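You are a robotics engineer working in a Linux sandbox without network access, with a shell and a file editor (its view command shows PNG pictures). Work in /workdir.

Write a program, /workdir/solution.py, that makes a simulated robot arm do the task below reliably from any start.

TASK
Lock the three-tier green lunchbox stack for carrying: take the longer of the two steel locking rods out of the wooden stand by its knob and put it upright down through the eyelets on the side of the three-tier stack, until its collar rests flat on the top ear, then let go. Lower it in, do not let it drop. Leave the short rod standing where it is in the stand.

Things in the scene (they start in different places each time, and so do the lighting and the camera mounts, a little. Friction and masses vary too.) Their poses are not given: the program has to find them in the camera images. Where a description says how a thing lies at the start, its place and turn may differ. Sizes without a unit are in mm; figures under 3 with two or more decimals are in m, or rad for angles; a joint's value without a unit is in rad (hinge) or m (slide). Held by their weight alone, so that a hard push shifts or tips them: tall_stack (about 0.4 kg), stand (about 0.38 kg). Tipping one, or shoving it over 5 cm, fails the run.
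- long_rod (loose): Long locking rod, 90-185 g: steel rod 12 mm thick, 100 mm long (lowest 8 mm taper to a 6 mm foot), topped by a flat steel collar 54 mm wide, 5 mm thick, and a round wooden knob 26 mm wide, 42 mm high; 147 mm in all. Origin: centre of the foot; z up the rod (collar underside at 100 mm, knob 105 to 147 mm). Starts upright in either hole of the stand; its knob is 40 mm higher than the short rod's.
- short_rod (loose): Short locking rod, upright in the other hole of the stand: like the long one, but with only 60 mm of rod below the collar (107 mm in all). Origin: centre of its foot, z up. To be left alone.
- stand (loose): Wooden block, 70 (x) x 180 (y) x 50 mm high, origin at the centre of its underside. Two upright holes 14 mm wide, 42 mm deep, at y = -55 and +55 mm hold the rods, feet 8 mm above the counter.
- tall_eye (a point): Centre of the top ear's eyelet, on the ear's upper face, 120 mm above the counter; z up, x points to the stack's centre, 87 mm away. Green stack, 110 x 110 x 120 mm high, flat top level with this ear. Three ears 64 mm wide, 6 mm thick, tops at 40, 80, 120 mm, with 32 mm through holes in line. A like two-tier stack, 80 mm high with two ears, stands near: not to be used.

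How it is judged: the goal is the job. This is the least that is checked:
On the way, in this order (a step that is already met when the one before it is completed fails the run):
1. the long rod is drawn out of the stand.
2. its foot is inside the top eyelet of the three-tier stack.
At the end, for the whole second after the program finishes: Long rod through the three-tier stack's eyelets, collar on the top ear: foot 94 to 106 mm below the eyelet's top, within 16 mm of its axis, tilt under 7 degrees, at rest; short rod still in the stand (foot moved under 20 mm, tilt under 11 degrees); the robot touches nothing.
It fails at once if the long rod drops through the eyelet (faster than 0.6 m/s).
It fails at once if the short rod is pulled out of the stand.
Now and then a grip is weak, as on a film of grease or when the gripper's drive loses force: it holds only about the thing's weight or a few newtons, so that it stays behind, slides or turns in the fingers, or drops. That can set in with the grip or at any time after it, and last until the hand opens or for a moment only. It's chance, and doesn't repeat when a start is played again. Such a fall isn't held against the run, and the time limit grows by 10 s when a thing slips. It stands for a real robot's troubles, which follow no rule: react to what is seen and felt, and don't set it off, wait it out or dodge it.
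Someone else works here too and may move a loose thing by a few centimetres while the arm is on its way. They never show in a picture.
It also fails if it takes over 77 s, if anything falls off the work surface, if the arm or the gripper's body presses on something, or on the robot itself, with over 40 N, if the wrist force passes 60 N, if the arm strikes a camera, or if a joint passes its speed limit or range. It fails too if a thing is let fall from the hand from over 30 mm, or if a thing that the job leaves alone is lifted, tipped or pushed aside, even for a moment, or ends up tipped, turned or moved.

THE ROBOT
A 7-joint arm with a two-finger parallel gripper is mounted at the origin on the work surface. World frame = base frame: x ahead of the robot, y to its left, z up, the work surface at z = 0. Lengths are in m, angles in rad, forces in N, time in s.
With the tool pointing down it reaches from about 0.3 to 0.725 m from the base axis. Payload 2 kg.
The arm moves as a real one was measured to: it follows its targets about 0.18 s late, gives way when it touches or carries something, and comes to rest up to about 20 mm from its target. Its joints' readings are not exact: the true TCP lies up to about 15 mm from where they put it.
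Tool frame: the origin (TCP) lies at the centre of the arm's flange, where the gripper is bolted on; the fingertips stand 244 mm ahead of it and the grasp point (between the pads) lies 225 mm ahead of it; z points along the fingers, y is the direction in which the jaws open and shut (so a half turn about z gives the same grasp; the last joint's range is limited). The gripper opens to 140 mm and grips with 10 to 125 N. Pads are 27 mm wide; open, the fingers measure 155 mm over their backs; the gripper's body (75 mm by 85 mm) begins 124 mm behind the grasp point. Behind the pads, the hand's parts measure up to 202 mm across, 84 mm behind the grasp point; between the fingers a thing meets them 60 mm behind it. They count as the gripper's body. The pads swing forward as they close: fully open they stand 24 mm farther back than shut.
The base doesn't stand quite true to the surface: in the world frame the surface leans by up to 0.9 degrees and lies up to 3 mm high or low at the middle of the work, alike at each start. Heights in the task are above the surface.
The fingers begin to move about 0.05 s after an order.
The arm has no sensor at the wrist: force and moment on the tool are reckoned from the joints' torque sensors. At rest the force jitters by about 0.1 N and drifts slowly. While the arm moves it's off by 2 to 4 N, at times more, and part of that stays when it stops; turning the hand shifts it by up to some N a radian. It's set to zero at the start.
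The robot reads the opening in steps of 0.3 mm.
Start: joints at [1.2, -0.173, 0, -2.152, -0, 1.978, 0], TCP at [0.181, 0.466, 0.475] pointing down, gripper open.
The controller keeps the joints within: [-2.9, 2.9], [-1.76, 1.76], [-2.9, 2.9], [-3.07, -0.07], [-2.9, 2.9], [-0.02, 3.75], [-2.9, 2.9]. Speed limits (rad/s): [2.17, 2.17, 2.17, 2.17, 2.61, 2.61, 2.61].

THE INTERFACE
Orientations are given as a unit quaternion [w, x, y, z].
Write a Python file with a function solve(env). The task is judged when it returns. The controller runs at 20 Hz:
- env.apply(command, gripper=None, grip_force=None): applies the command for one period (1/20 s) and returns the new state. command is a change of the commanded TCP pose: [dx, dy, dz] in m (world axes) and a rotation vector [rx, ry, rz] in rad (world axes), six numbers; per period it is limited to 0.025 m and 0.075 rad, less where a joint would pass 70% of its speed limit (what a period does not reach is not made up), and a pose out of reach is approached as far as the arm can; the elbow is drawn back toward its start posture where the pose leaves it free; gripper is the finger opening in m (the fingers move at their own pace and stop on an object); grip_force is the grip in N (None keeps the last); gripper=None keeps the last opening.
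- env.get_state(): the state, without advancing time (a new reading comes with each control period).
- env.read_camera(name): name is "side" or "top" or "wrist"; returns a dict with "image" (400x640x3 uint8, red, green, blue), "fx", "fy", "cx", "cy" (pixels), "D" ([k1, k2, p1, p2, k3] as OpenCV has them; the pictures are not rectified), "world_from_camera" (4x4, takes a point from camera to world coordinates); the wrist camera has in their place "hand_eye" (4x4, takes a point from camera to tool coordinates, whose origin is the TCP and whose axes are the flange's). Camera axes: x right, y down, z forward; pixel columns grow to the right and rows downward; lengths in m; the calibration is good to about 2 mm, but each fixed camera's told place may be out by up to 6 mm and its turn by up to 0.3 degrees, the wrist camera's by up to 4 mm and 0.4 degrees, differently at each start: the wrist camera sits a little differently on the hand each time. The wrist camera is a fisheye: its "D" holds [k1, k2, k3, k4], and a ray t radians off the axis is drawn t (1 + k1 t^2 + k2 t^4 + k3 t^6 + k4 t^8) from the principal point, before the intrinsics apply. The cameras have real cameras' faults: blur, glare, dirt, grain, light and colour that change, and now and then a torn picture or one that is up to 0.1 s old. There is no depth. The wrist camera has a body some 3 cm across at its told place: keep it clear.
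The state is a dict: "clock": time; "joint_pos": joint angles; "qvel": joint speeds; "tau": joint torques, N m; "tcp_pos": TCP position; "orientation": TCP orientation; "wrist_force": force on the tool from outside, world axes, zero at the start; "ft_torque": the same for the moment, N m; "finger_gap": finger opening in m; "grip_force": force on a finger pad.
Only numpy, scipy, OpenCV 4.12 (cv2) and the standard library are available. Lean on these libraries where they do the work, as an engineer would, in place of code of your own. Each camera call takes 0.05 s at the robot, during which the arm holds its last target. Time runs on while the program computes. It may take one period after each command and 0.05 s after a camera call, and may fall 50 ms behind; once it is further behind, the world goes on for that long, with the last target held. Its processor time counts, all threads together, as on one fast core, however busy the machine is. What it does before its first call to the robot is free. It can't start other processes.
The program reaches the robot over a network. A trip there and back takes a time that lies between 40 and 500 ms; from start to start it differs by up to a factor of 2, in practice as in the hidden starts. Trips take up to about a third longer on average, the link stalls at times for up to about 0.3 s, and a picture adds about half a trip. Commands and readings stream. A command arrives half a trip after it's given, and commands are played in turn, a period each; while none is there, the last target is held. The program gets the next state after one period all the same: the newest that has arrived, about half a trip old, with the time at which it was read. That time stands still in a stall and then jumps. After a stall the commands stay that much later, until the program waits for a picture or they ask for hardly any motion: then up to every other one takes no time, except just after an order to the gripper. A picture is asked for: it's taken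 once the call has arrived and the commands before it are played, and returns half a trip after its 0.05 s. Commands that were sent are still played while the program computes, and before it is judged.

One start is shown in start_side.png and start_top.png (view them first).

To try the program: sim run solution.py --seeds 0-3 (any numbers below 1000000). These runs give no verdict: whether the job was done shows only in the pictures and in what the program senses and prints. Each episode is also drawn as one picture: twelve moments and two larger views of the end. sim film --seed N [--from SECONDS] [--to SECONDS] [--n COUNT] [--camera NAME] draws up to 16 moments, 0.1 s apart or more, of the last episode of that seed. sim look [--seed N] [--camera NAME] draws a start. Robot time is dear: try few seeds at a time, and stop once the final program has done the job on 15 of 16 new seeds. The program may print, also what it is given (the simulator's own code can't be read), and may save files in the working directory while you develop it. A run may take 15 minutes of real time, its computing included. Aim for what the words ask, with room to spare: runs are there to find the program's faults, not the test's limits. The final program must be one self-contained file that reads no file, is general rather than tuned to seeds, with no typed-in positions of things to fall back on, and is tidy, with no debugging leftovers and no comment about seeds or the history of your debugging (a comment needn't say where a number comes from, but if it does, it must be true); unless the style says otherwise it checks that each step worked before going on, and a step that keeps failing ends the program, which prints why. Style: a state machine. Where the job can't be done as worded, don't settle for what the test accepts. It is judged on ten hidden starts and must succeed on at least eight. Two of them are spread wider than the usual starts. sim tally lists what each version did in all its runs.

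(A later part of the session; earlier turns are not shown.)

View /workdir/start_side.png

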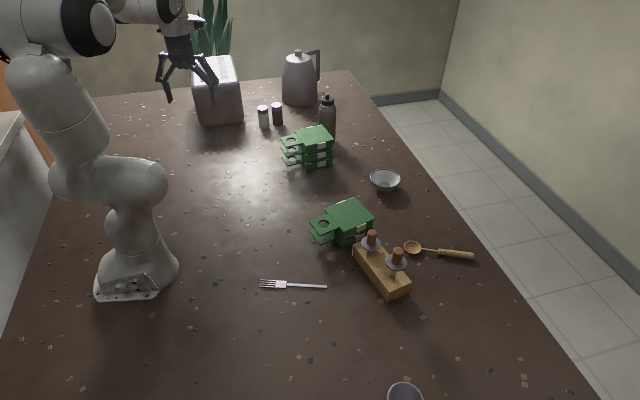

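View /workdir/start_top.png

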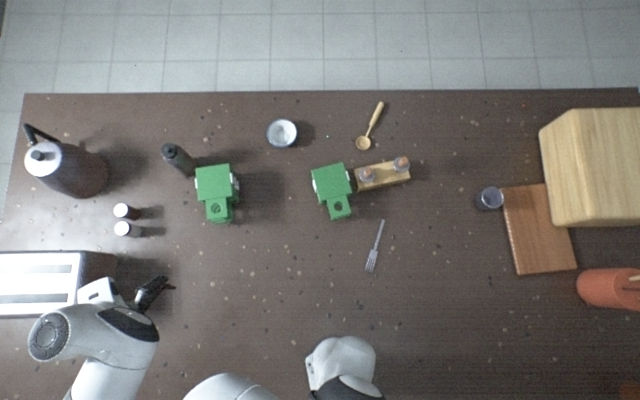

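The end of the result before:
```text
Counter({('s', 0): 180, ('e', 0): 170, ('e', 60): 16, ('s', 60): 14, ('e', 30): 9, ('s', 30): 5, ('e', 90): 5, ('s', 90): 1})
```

```bash
cd /workdir; bash dev/godrop.sh 40-43 | grep -v "drawn\|fallen \[\|in_stand\| stand \[\|stacks"
cat > dev/build.sh <<'E'
cd /workdir; cat dev/a_head.py dev/b_arm.py dev/c_vis.py dev/d_job.py | grep -v "^ *DBG(" > solution.py
E
bash dev/build.sh; wc solution.py; awk 'length>120' solution.py; sed -n '/^# -* the job/,$p' solution.py
```

```text
seed 40: ran (54.65 s, 7.05 s of it while the program computed)
  peaks (forces smoothed over 0.04 s; joint_speed as a share of its limit): {'wrist_N': 2.93, 'joint_speed': 0.62}
  printed:
      0.0 s  survey
      4.1 s  approach
      7.7 s  reach
             miss [-7.1 -2.4  0.8]
             miss [-1.8  0.3  1.1]
     11.6 s  grip
             grip 0.023 58.898
     13.0 s  draw
     15.1 s  carry
       TEST DROP 0.77
     16.8 s  the rod has left the fingers
     16.8 s  search
             seated? 0.904 0.538 0.0 [  6.  -10.    0.9] 7.995
             found 0.704 [0.4807 0.2001 0.0337] 77.11
     18.9 s  approach_fallen
             option 0.0 56.0 0.011
             lying 0.663 0.113 [0.4763 0.2117 0.0327] 77.227
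     27.6 s  reach
             lying 0.577 0.149 [0.4757 0.2152 0.0318] 77.479
             miss [1.  0.  8.4]
             lying 0.613 0.148 [0.4758 0.2156 0.0308] 77.815
             miss [0.7 1.4 2.1]
     32.3 s  grip
             grip 0.023 58.848
     33.7 s  lift
     35.0 s  carry
             heading 60.0 0.016
     39.8 s  aim
             inhand 0.438 0.838 [  0.9   0.2 227.2] [-110.4    1.3  303.7] 58.714
             aim 0.845 [0.48   0.0296 0.1166] [  1.8 -12.   66.9] 0.843
             inhand 0.433 0.856 [  0.6   0.2 226.6] [-109.3    2.6  305. ] 58.763
             aim 0.832 [0.479  0.0268 0.1176] [ 4.3  1.1 17. ] 1.028
             inhand 0.44 0.83 [  0.7   0.1 226.6] [-109.2    2.5  305. ] 58.78
             aim 0.834 [0.4772 0.0273 0.1157] [ 1.8 -0.2 19.9] 0.371
     44.1 s  insert
     47.3 s  seat
             inhand 0.418 0 [  0.7   0.1 226.6] [-109.2    2.5  305. ] 58.791
             seat [ -1.2   0.8 -96.5] 2.619 5.206
     50.5 s  let_go
             seated? 0.621 0.756 0.283 [ 0.6469 -0.1446 -0.2615] 1.689
     53.0 s  the collar is seen 1 mm off the eyelet's axis, -0 mm over the ear, tilted 2 degrees
     53.0 s  done: the long rod rests in the three-tier stack's eyelets
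    log 260140
seed 41: ran (61.34 s, 3.92 s of it while the program computed)
  peaks (forces smoothed over 0.04 s; joint_speed as a share of its limit): {'wrist_N': 3.28, 'joint_speed': 0.7}; upsets: ['tall_stack was moved 15 mm at 19.9 s']
  printed:
      0.0 s  survey
      4.6 s  approach
      8.0 s  reach
             miss [-1.7 -1.5  3.8]
     10.8 s  grip
             grip 0.025 7.97
     12.9 s  the grip on the knob is not firm
     12.9 s  reach
             miss [-3.3 -0.8  0. ]
     14.5 s  grip
             grip 0.023 58.653
     16.0 s  draw
     18.1 s  carry
       TEST DROP 0.74
     19.8 s  the rod has left the fingers
     19.8 s  search
             seated? 0.768 0.425 0.0 [-2.5  8.7 -0.8] 4.424
             found 0.558 [ 0.4769 -0.2182  0.0334] 77.072
     21.9 s  approach_fallen
             option 0.0 36.0 0.088
             lying 0.6 0.207 [ 0.4766 -0.2062  0.0341] 77.342
     29.5 s  reach
             lying 0.654 0.226 [ 0.4795 -0.2082  0.0343] 77.628
             miss [ 3.7 -6.3 15. ]
             lying 0.664 0.222 [ 0.4786 -0.2083  0.0344] 77.969
             miss [-7.2 -2.3  0.2]
             lying 0.654 0.232 [ 0.4784 -0.2078  0.0346] 78.155
             miss [ 3.5 -0.9  0. ]
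     36.4 s  grip
             grip 0.023 58.977
     38.0 s  lift
     39.2 s  carry
             heading 0.0 0.013
     44.6 s  aim
             inhand 0.498 0.317 [  3.8  -0.  225.1] [-75.5  -0.  334.4] 58.956
             aim 0.749 [ 0.5934 -0.3405  0.1265] [-38.1 -17.4  57.7] 4.872
     47.9 s  the rod has shifted in the fingers
             inhand 0.657 0.684 [ -0.3  -0.3 222.3] [-74.5  -2.1 335. ] 58.951
             aim 0.699 [ 0.586  -0.3469  0.1244] [12.7 11.8 13.3] 2.71
             inhand 0.601 0.649 [ -0.9  -1.  222. ] [-74.1  -1.  335.4] 59.027
             aim 0.76 [ 0.5855 -0.3469  0.1234] [ 1.6 -0.6 23.4] 0.959
     49.8 s  insert
     53.1 s  seat
             inhand 0.653 0 [ -0.9  -1.  222. ] [-74.1  -1.  335.4] 59.021
             seat [ -4.6   2.6 -98.2] 2.27 4.29
     56.9 s  let_go
             seated? 0.517 0.854 0.263 [-5.2 -0.5 -0.9] 1.881
     59.6 s  the collar is seen 5 mm off the eyelet's axis, -1 mm over the ear, tilted 2 degrees
     59.6 s  done: the long rod rests in the three-tier stack's eyelets
    log 242836
seed 42: ran (18.69 s, 1.28 s of it while the program computed)
  peaks (forces smoothed over 0.04 s; joint_speed as a share of its limit): {'wrist_N': 2.03, 'joint_speed': 0.51}
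  printed:
      0.0 s  survey
      3.9 s  approach
      6.6 s  reach
             miss [-1.  -1.1  0.4]
      9.8 s  grip
             grip 0.023 58.751
     11.2 s  draw
     13.2 s  carry
       TEST DROP 0.99
     15.1 s  the rod has left the fingers
     15.1 s  search
             seated? 0.784 0.846 0.196 [-0.1 -6.3  0.3] 1.078
     17.1 s  the collar is seen 6 mm off the eyelet's axis, 0 mm over the ear, tilted 1 degrees
     17.1 s  done: the long rod rests in the three-tier stack's eyelets
    log 254929
seed 43: ran (30.24 s, 2.22 s of it while the program computed)
  peaks (forces smoothed over 0.04 s; joint_speed as a share of its limit): {'wrist_N': 2.92, 'joint_speed': 0.63}
  printed:
      0.0 s  survey
      4.0 s  approach
      7.2 s  reach
             miss [-3.4 -3.6 -3.1]
             miss [-2.1  0.8  1.3]
     11.7 s  grip
             grip 0.023 58.72
     13.1 s  draw
     15.2 s  carry
       TEST DROP 0.42
     16.4 s  the rod has left the fingers
     16.4 s  search
             seated? 0.89 0.339 0.0 [ 4.8 -6.   2.1] 4.87
             found 0.549 [ 0.6137 -0.2613  0.0327] 77.238
     18.5 s  approach_fallen
             option 0.0 56.0 0.026
             lying 0.7 0.139 [ 0.6156 -0.2584  0.0332] 77.538
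     22.2 s  reach
             lying 0.682 0.123 [ 0.6148 -0.2558  0.0331] 77.772
             miss [0.7 2.8 1.4]
     26.0 s  grip
             grip 0.023 59.005
     27.4 s  lift
     28.6 s  carry
    Giving up: the eyelet cannot be reached with this grip.
    log 278124
4 run
 1082  5989 50967 solution.py
    shifts = rod.rot.apply([(x, 0, z) for x in np.arange(-0.004, 0.005, 0.002) for z in np.arange(-0.028, 0.012, 0.002)])
            ends.append((point, bearing(point) + wrapped(bearing(tool.rot.apply([0, 1, 0])) + np.pi / 2 - bearing(point))))
# ---------------------------------------------------------------- the job

SLANT = np.radians(20)  # between the fingers and the rod, when that is taken from the stand
OPEN_GAP, NARROW_GAP, GRIP = 0.060, 0.046, 60.0
CARRY_HEIGHT = 0.165    # of the rod's foot
HOVER = 0.075           # of the grasp point over the knob
TRAVEL_HEIGHT = 0.30    # of the grasp point
HEADINGS = np.radians([0, 30, -30, 60, -60, 90, -90])  # from straight away from the base, best first
SURVEY_POSE = hand_at([0.58, 0, 0.32], 0, 0.2)
ASIDE_POSE = hand_at([0.25, 0.4, 0.32], 1.0, 0)  # out of the fixed cameras' way
# Balls (x, y, z, radius) in the tool frame that stand for the hand, opened to NARROW_GAP, and the wrist.
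HAND_BALLS = np.array([(x, way * y, z, radius) for way in (1, -1) for x, y, z, radius in (
    (0.009, 0.027, 0.237, 0.005), (-0.009, 0.027, 0.237, 0.005), (0.009, 0.027, 0.215, 0.006),
    (-0.009, 0.027, 0.215, 0.006), (0, 0.028, 0.195, 0.015), (0, 0.042, 0.17, 0.018), (0, 0.052, 0.145, 0.02),
    (0, 0.055, 0.115, 0.022), (0, 0, 0.07, 0.05), (0, 0, -0.03, 0.07), (0, 0, -0.12, 0.08))])

ROD_UNSEEN = "the long rod is not where it was seen"
EYELET_UNSEEN = "the eyelet cannot be made out"
ROD_LOST = "the fallen rod cannot be found"


class Failure(Exception):
    """A step keeps failing."""


class Job:
    """Each state is a method that does one step, checks it, and returns the next state."""

    def __init__(self, env):
        self.arm = Arm(env)
        self.camera_shift, self.camera_score = 0.0, 0.55
        self.stand = self.eyelet = self.low_eyelet = None
        self.rod = None       # the long rod's pose while it is not held; its y is where the jaws close
        self.in_hand = None   # its pose in the tool frame while it is held
        self.as_gripped = None  # the same as it was when the fingers closed, or after its last slip
        self.fallen = False
        self.slant, self.skew = SLANT, 0.0  # of the fingers against the rod, in and across the pads' plane
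        self.stand_heading = self.eyelet_heading = 0.0  # the hand's yaw at those places
        self.lost_at = None
        self.setbacks = Counter()

    def run(self):
        state = self.survey
        while state is not None:
            self.say(state.__name__)
            state = state()
        self.say("done: the long rod rests in the three-tier stack's eyelets")

    def say(self, text):
        print(f"{self.arm.clock:5.1f} s  {text}")

    def setback(self, why, state):
        """Go on at `state`, unless the same thing has gone wrong too often."""
        self.say(why)
        self.setbacks[why] += 1
        if self.setbacks[why] > 3:
            raise Failure(why)
        return state

    def dropped(self):
        self.lost_at = self.arm.pose(GRASP_POINT)
        return self.setback("the rod has left the fingers", self.search)

    # ---- seeing and feeling

    def look_from(self, name):
        shot = self.arm.read_camera(name)
        return View(shot, from_matrix(shot["world_from_camera"]))

    def look(self):
        """A wrist picture with the arm at rest."""
        arm = self.arm
        arm.hold(SETTLE_PERIODS)
        shot = arm.read_camera("wrist")
        arm.trim()
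        view = View(shot, arm.pose * from_matrix(shot["hand_eye"]))
        if arm.gap < 0.002:
            self.centre_camera(view)
        view.camera = view.camera.moved(arm.pose.rot.apply([0, self.camera_shift, 0]))
        view.hide_hand(arm.pose, arm.gap)
        return view

    def centre_camera(self, view):
        """Find how far the wrist camera sits to one side of its told place, from the shut fingers."""
        tool = self.arm.pose
        start = view.search(shut_fingers_outline, COLOUR, [tool], tool.rot.apply(grid(0.007, 0.001)))[0]
        fit = view.refine(shut_fingers_outline, COLOUR, start, (0.01, 0.01, 0.001, 1e-4, 1e-4, 1e-4))
        if fit.score > self.camera_score:
            self.camera_shift, self.camera_score = -tool.inv()(fit.pose(UP * FINGERTIP_Z))[1], fit.score

    def see_rod_in_stand(self, view, radius, slack, turns=(0,)):
        stand = view.locate(stand_outline, COLOUR, self.stand, radius, slack, turns)
        knob = stand.pose(LONG_SEAT + HOLD)
        head = view.locate(rod_head_outline, COLOUR, upright(knob), 0.009, (0.003, 0.003, 0.001, 0.03, 0.03, 0.03))
        if stand.score < FAIR or not is_rod(view, head):
            return False
        self.stand, self.rod = stand.pose, upright(head.pose.pos, self.stand_heading)
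        self.fallen, self.slant, self.skew = False, SLANT, 0.0
        return True

    def see_fallen_rod(self, view, radius):
        fit = view.locate(long_rod_outline, COLOUR, self.rod, radius, LYING, NEAR_YAWS)
        if fit.score < GOOD:
            return False
        if self.skew:  # the hand has no room to follow the rod round
            self.skew += wrapped(bearing(self.rod.axis) - bearing(fit.pose.axis))
        self.rod = level_jaws(fit.pose)
        return True

    def see_rod_in_hand(self, view, foot_in_sight=True):
        """Update where the rod sits in the fingers; it may have slid along itself or swung."""
        tool = self.arm.pose
        head, slipped = find_head(view, tool * self.as_gripped)
        if head.score < FAIR:
            return False
        if slipped:
            self.say("the rod has shifted in the fingers")
            self.in_hand = tool.inv() * head.pose
        if foot_in_sight:
            # Seen from the side, as a fallen rod is, the foot's place says little about a swing.
            foot = find_foot(view, head.pose, np.radians(20 if slipped else 3 if self.fallen else 10))
            if foot.score > 0.55:
                self.in_hand = tool.inv() * foot.pose
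        if slipped:
            self.as_gripped = self.in_hand
        return True

    def see_rod_seated(self, view):
        """Whether the rod stands in the eyelet with its collar on the top ear."""
        stack = view.locate(stack_outline, GREEN, self.eyelet, 0.06, SEEN_BEFORE, NEAR_YAWS)
        head = view.locate(rod_head_outline, COLOUR, upright(stack.pose.pos - COLLAR), 0.015,
                           (0.01, 0.01, 0.002, 0.05, 0.05, 0.05))
        miss = head.pose(COLLAR) - stack.pose.pos
        if stack.score < FAIR:
            return False
        self.eyelet = stack.pose
        off, tilt = np.linalg.norm(miss[:2]), np.degrees(head.pose.tilt)
        if not (is_rod(view, head) and head.score > 0.5 and off < 0.015 and abs(miss[2]) < 0.010 and tilt < 7):
            return False
        self.say(f"the collar is seen {off * 1e3:.0f} mm off the eyelet's axis, "
                 f"{miss[2] * 1e3:.0f} mm over the ear, tilted {tilt:.0f} degrees")
        return True

    def see_surroundings(self, view):
        """Update the poses of the things that the hand has to keep clear of."""
        def refreshed(outline, mix, pose):
            fit = view.locate(outline, mix, pose, 0.045, SEEN_BEFORE, NEAR_YAWS)
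            return fit.pose if fit.score > GOOD else pose

        self.eyelet = refreshed(stack_outline, GREEN, self.eyelet)
        self.low_eyelet = refreshed(stack_outline, GREEN, self.low_eyelet)
        self.stand = refreshed(partial(stand_outline, rods=RODS[1:]), COLOUR, self.stand)

    def holding(self):
        return 0.018 < self.arm.gap < 0.032

    def firm(self):
        return self.holding() and self.arm.state["grip_force"] > 0.6 * GRIP

    def guard(self, limit, all_well=lambda: True):
        """A stop test for a move: the upward force has changed by `limit`, or `all_well()` fails."""
        rest, changes = self.arm.force[2], []

        def tripped():
            changes.append(self.arm.force[2] - rest)
            return (len(changes) > 2 and np.mean(changes[-3:]) / limit > 1) or not all_well()
        return tripped

    # ---- poses

    @property
    def foot(self):
        return self.arm.pose(self.in_hand(FOOT))

    def hand_on_knob(self):
        return self.rod.moved([0, 0, 0, 0, 0, self.skew]) * hand_at(np.zeros(3), 0, self.slant)

    def hand_for(self, foot):
        """The tool pose that holds the rod upright with its foot at `foot`."""
        rot = hand_at(foot, self.eyelet_heading, self.slant).rot
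        rot = Rotation.align_vectors([UP], [rot.apply(self.in_hand.axis)])[0] * rot
        return Pose(foot - rot.apply(self.in_hand(FOOT)), rot)

    def clearance(self, tool):
        """The least distance from the hand to the stacks, the stand and the short rod."""
        boxes = [(self.stand, (-0.035, -0.09, 0), (0.035, 0.09, STAND_SIZE[2])),
                 (self.stand, SHORT_SEAT - (COLLAR_R, COLLAR_R, 0), SHORT_SEAT + (COLLAR_R, COLLAR_R, 0.107))]
        for eyelet in (self.eyelet, self.low_eyelet):
            boxes += [(eyelet, (-EAR_HALF, -EAR_HALF, -TALL), (LID_NEAR, EAR_HALF, 0)),
                      (eyelet, (LID_NEAR, -LID_HALF, -TALL), (LID_FAR, LID_HALF, 0))]
        distances = []
        for pose, low, high in boxes:
            centres = pose.inv()(tool(HAND_BALLS[:, :3]))
            distances.append(np.linalg.norm(centres - np.clip(centres, low, high), axis=1) - HAND_BALLS[:, 3])
        return np.min(distances)

    def by_way_of_vertical(self, goal):
        """Waypoints to `goal` that do the turning high up, with the hand pointing down."""
        ends = []
        for tool in (self.arm.wanted, goal):
            point = np.r_[tool(GRASP_POINT)[:2], TRAVEL_HEIGHT]
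            ends.append((point, bearing(point) + wrapped(bearing(tool.rot.apply([0, 1, 0])) + np.pi / 2 - bearing(point))))
        (start, start_yaw), (end, end_yaw) = ends
        legs = 1 + int(abs(end_yaw - start_yaw) / 2.9)
        return [hand_at(point, yaw, 0) for point, yaw in
                zip(np.linspace(start, end, legs + 1), np.linspace(start_yaw, end_yaw, legs + 1))] + [goal]

    def headings(self, point, setback):
        """Yaws for the hand at `point`, best first. Each `setback` skips one, for another view."""
        return bearing(point) + np.roll(HEADINGS, -self.setbacks[setback])

    @property
    def open_gap(self):
        return NARROW_GAP if self.fallen else OPEN_GAP

    def open_fingers(self):
        for gap in np.linspace(2 * KNOB_R, self.open_gap, 8):
            self.arm.hold(1, gap)
        self.arm.hold(4)

    # ---- states of the job

    def survey(self):
        """Find the stand and the stacks with all three cameras."""
        top, side = self.look_from("top"), self.look_from("side")
        self.arm.move(SURVEY_POSE, speed=0.3, gap=0.0)
        views = top, self.look(), side
        stand = stacks = None
        for lead in views:
            stand = stand or find_stand(lead, views)
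            stacks = stacks or find_stacks(lead, views)
        if stand is None or stacks is None:
            self.arm.move(ASIDE_POSE)
            return self.setback("the stand or the three-tier stack cannot be made out", self.survey)
        self.stand, (self.eyelet, self.low_eyelet) = stand, stacks
        return self.approach

    def approach(self):
        """Hover over the long rod and find it again from close by."""
        knob = self.stand(LONG_SEAT + HOLD)
        for self.stand_heading in self.headings(knob, ROD_UNSEEN):
            goal = hand_at(knob, self.stand_heading, SLANT)
            if self.arm.can_follow([goal.moved(UP * HOVER), goal]):
                break
        else:
            raise Failure("the long rod is out of reach")
        self.arm.move(goal.moved(UP * HOVER), gap=0.0)
        if not any(self.see_rod_in_stand(self.look(), 0.065, ON_COUNTER, NEAR_YAWS) for _ in range(2)):
            if self.in_hand is not None:
                return self.setback("the rod is not in the stand any more", self.search)
            self.arm.move(ASIDE_POSE)
            return self.setback(ROD_UNSEEN, self.survey)
        if np.linalg.norm((self.rod.pos - knob)[:2]) > 0.012:
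            self.arm.move(self.hand_on_knob().moved(UP * 0.06))
        return self.reach

    def reach(self):
        """Lower the open fingers around the knob and centre them on it."""
        arm = self.arm
        arm.hold(3, self.open_gap)
        why = "the fingers cannot be centred on the knob"
        for _ in range(4):
            if not arm.move(self.hand_on_knob(), speed=0.045, stop=self.guard(6)):
                why = "the fingers met something on the way down"
                break
            if not any(self.see_fallen_rod(self.look(), 0.025) if self.fallen else
                       self.see_rod_in_stand(self.look(), 0.009, SEEN_BEFORE) for _ in range(2)):
                why = "the knob is not between the fingers"
                break
            miss = arm.pose.inv()(self.rod.pos) - GRASP_POINT
            if np.all(np.abs(miss) < (0.005, 0.004 if self.fallen else 0.0025, 0.004)):
                return self.grip
        arm.move(arm.wanted.moved(UP * HOVER), speed=0.12)
        return self.setback(why, self.search if self.fallen else self.approach)

    def grip(self):
        arm = self.arm
        for gap in np.linspace(0.04, 0.02, 8):
            arm.hold(1, gap, GRIP)
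        arm.hold(1, 0.0)
        arm.settle()
        if not self.firm():
            self.open_fingers()
            return self.setback("the grip on the knob is not firm", self.reach)
        if abs(self.skew) > np.radians(8):
            self.open_fingers()
            return self.setback("the pads have turned the fallen rod, so it is gripped afresh", self.reach)
        self.in_hand = arm.pose.inv() * self.rod
        if self.fallen:  # a loose rod has been pushed to the middle and turned square to the pads
            self.in_hand = Pose(self.in_hand.pos * [1, 0, 1], hand_at(np.zeros(3), 0, self.slant).rot.inv())
        self.as_gripped = self.in_hand
        return self.lift if self.fallen else self.draw

    def draw(self):
        """Pull the rod straight up, slowly while it is in its hole."""
        arm, start = self.arm, self.arm.wanted
        if arm.move(start.moved(UP * 0.04), speed=0.04, stop=self.guard(-6, self.firm), steady=True):
            arm.move(start.moved(UP * (CARRY_HEIGHT - HOLE_FLOOR)), speed=0.11)
            return self.carry if self.holding() else self.dropped()
        if self.holding():
            arm.move(start, speed=0.04, stop=self.guard(6, self.holding))
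            arm.hold(SETTLE_PERIODS)
        self.open_fingers()
        arm.move(start.moved(UP * HOVER), speed=0.12)
        self.lost_at = self.rod.pos
        return self.setback("the rod did not come out of the stand", self.approach)

    def carry(self):
        """Take the rod, upright, to a point well over the eyelet."""
        over = np.r_[self.eyelet.pos[:2], CARRY_HEIGHT + (0.02 if self.fallen else 0)]
        seated = self.eyelet.pos - UP * LONG_SHAFT
        for self.eyelet_heading in self.headings(over, EYELET_UNSEEN):
            goal = self.hand_for(over)
            path = [goal] if (self.arm.wanted * self.in_hand).tilt < 0.3 else self.by_way_of_vertical(goal)
            if self.arm.can_follow(path + [self.hand_for(seated)]) and self.clearance(self.hand_for(seated)) > 0:
                break
        else:
            raise Failure("the eyelet cannot be reached with this grip")
        for waypoint in path:
            if not self.arm.move(waypoint, speed=0.22, stop=lambda: not self.holding()):
                return self.dropped()
        return self.aim

    def aim(self):
        """Bring the foot just over the eyelet, seeing both in the same pictures."""
        arm, slack = self.arm, ON_COUNTER
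        for attempt in range(7):
            view = self.look()
            if not self.holding():
                return self.dropped()
            # Glare may hide the rod; a firm grip then vouches for where it was last seen.
            if not (self.see_rod_in_hand(view) or (attempt > 0 and self.firm())):
                continue
            view.hide_rod(arm.pose * self.in_hand)
            fit = view.locate(stack_outline, GREEN, self.eyelet, 0.075, slack, NEAR_YAWS)
            miss = self.foot - fit.pose.pos
            if fit.score < GOOD or abs(fit.pose.pos[2] - TALL) > (TALL - LOW) / 2:
                return self.setback(EYELET_UNSEEN, self.carry)
            self.eyelet, slack = fit.pose, SEEN_BEFORE
            if np.linalg.norm(miss[:2]) < 0.004 and miss[2] < 0.03 and (arm.pose * self.in_hand).tilt < 0.05:
                return self.insert
            arm.move(self.hand_for(self.eyelet.pos + UP * 0.018), speed=0.1, about=self.in_hand(FOOT))
        raise Failure("the rod's foot cannot be lined up with the eyelet")

    def insert(self):
        """Lower the rod until its collar is a little above the ear."""
        arm = self.arm
        for depth, speed in ((0.012, 0.022), (LONG_SHAFT - 0.016, 0.05)):
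            goal = self.hand_for(self.eyelet.pos - UP * depth)
            if not arm.move(goal, speed=speed, stop=self.guard(4, self.holding), steady=True):
                if not self.holding():
                    return self.dropped()
                arm.move(self.hand_for(self.eyelet.pos + UP * 0.03), speed=0.08)
                return self.setback("the rod met an ear on the way in", self.aim)
        return self.seat

    def seat(self):
        """Creep down until the ear is felt to carry the collar."""
        arm = self.arm
        view = self.look()
        if not self.holding():
            return self.dropped()
        self.see_rod_in_hand(view, foot_in_sight=False)
        rest, drop = arm.force[2], self.foot[2] - (self.eyelet.pos[2] - LONG_SHAFT)
        for travel in (drop + 0.003, 0.003, 0.003, 0.004, 0.004):
            arm.move(arm.wanted.moved(-UP * travel), speed=0.013, stop=self.guard(4), steady=True)
            arm.settle()
            push, held_up = arm.force[2] - rest, (arm.pose - arm.wanted)[2]
            if not self.holding():
                return self.dropped()
            if held_up > 0.005 or (held_up > 0.002 and push > 1.5):
                arm.relax()
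                return self.let_go
        arm.move(self.hand_for(self.eyelet.pos + UP * 0.03), speed=0.08)
        return self.setback("the collar did not come down on the ear", self.aim)

    def let_go(self):
        """Open the fingers, draw back, and see that the rod stays as it should."""
        arm = self.arm
        arm.hold(4)
        self.open_fingers()
        arm.move(arm.wanted.moved(UP * 0.07), speed=0.1)
        if any(self.see_rod_seated(self.look()) for _ in range(2)):
            return None
        self.lost_at = self.eyelet.pos
        return self.setback("the rod is not seated in the eyelet", self.search)

    # ---- states that get back a rod that has slipped out

    def search(self):
        """Look for the rod in the eyelet, in the stand, and lying near where it was lost."""
        arm = self.arm
        arm.move(arm.wanted.moved(UP * max(TRAVEL_HEIGHT - arm.wanted(GRASP_POINT)[2], 0)), gap=OPEN_GAP)
        turn, out = ((0, 0.08), (0.3, 0.16), (-0.3, 0.16), (0, -0.05))[self.setbacks[ROD_LOST]]
        yaw, radius = bearing(self.lost_at) + turn, np.clip(np.linalg.norm(self.lost_at[:2]) + out, 0.42, 0.66)
        lookout = hand_at([radius * np.cos(yaw), radius * np.sin(yaw), 0.34], yaw, 0.1)
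        for waypoint in self.by_way_of_vertical(lookout) if self.fallen else [lookout]:
            arm.move(waypoint, gap=0.0)
        view = self.look()
        if self.see_rod_seated(view):
            return None
        if self.see_rod_in_stand(view, 0.03, SEEN_BEFORE, NEAR_YAWS):
            return self.approach
        self.see_surroundings(view)
        around = sorted(grid(0.25, 0.105), key=np.linalg.norm)
        spots = [np.r_[self.lost_at[:2], 0] + shift for shift in around]
        spots += [eyelet([0.065, 0, 0]) for eyelet in (self.eyelet, self.low_eyelet)]
        fit = find_fallen_rod(view, spots)
        if fit is None:
            return self.setback(ROD_LOST, self.search)
        self.rod, self.fallen = level_jaws(fit.pose), True
        self.lost_at = self.rod.pos
        return self.approach_fallen

    def approach_fallen(self):
        """Hover over the fallen rod's knob, the hand leaning as near to the rod's line as there is room for."""
        arm, expected = self.arm, self.rod.pos
        for room, self.skew, self.slant in product((0.010, 0.004), np.radians([0, 10, -10, 20, -20]),
                                                   np.radians([36, 46, 56, 66, 76])):
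            goal = self.hand_on_knob()
            path = self.by_way_of_vertical(goal.moved(UP * 0.11))
            if self.clearance(goal) > room and arm.can_follow(path + [goal]):
                break
        else:
            raise Failure("the fallen rod's knob cannot be reached")
        for waypoint in path:
            arm.move(waypoint, speed=0.3, gap=NARROW_GAP)
        if not any(self.see_fallen_rod(self.look(), 0.05) for _ in range(2)):
            return self.setback("the fallen rod is not where it was seen", self.search)
        if np.linalg.norm(self.rod.pos - expected) > 0.012:
            arm.move(self.hand_on_knob().moved(UP * 0.09))
        return self.reach

    def lift(self):
        """Raise the fallen rod clear of the things around it."""
        arm = self.arm
        arm.move(arm.wanted.moved(UP * (0.22 - self.rod.pos[2])), speed=0.15)
        return self.carry if self.holding() else self.dropped()


def solve(env):
    try:
        Job(env).run()
    except Failure as failure:
        print(f"Giving up: {failure}.")
```

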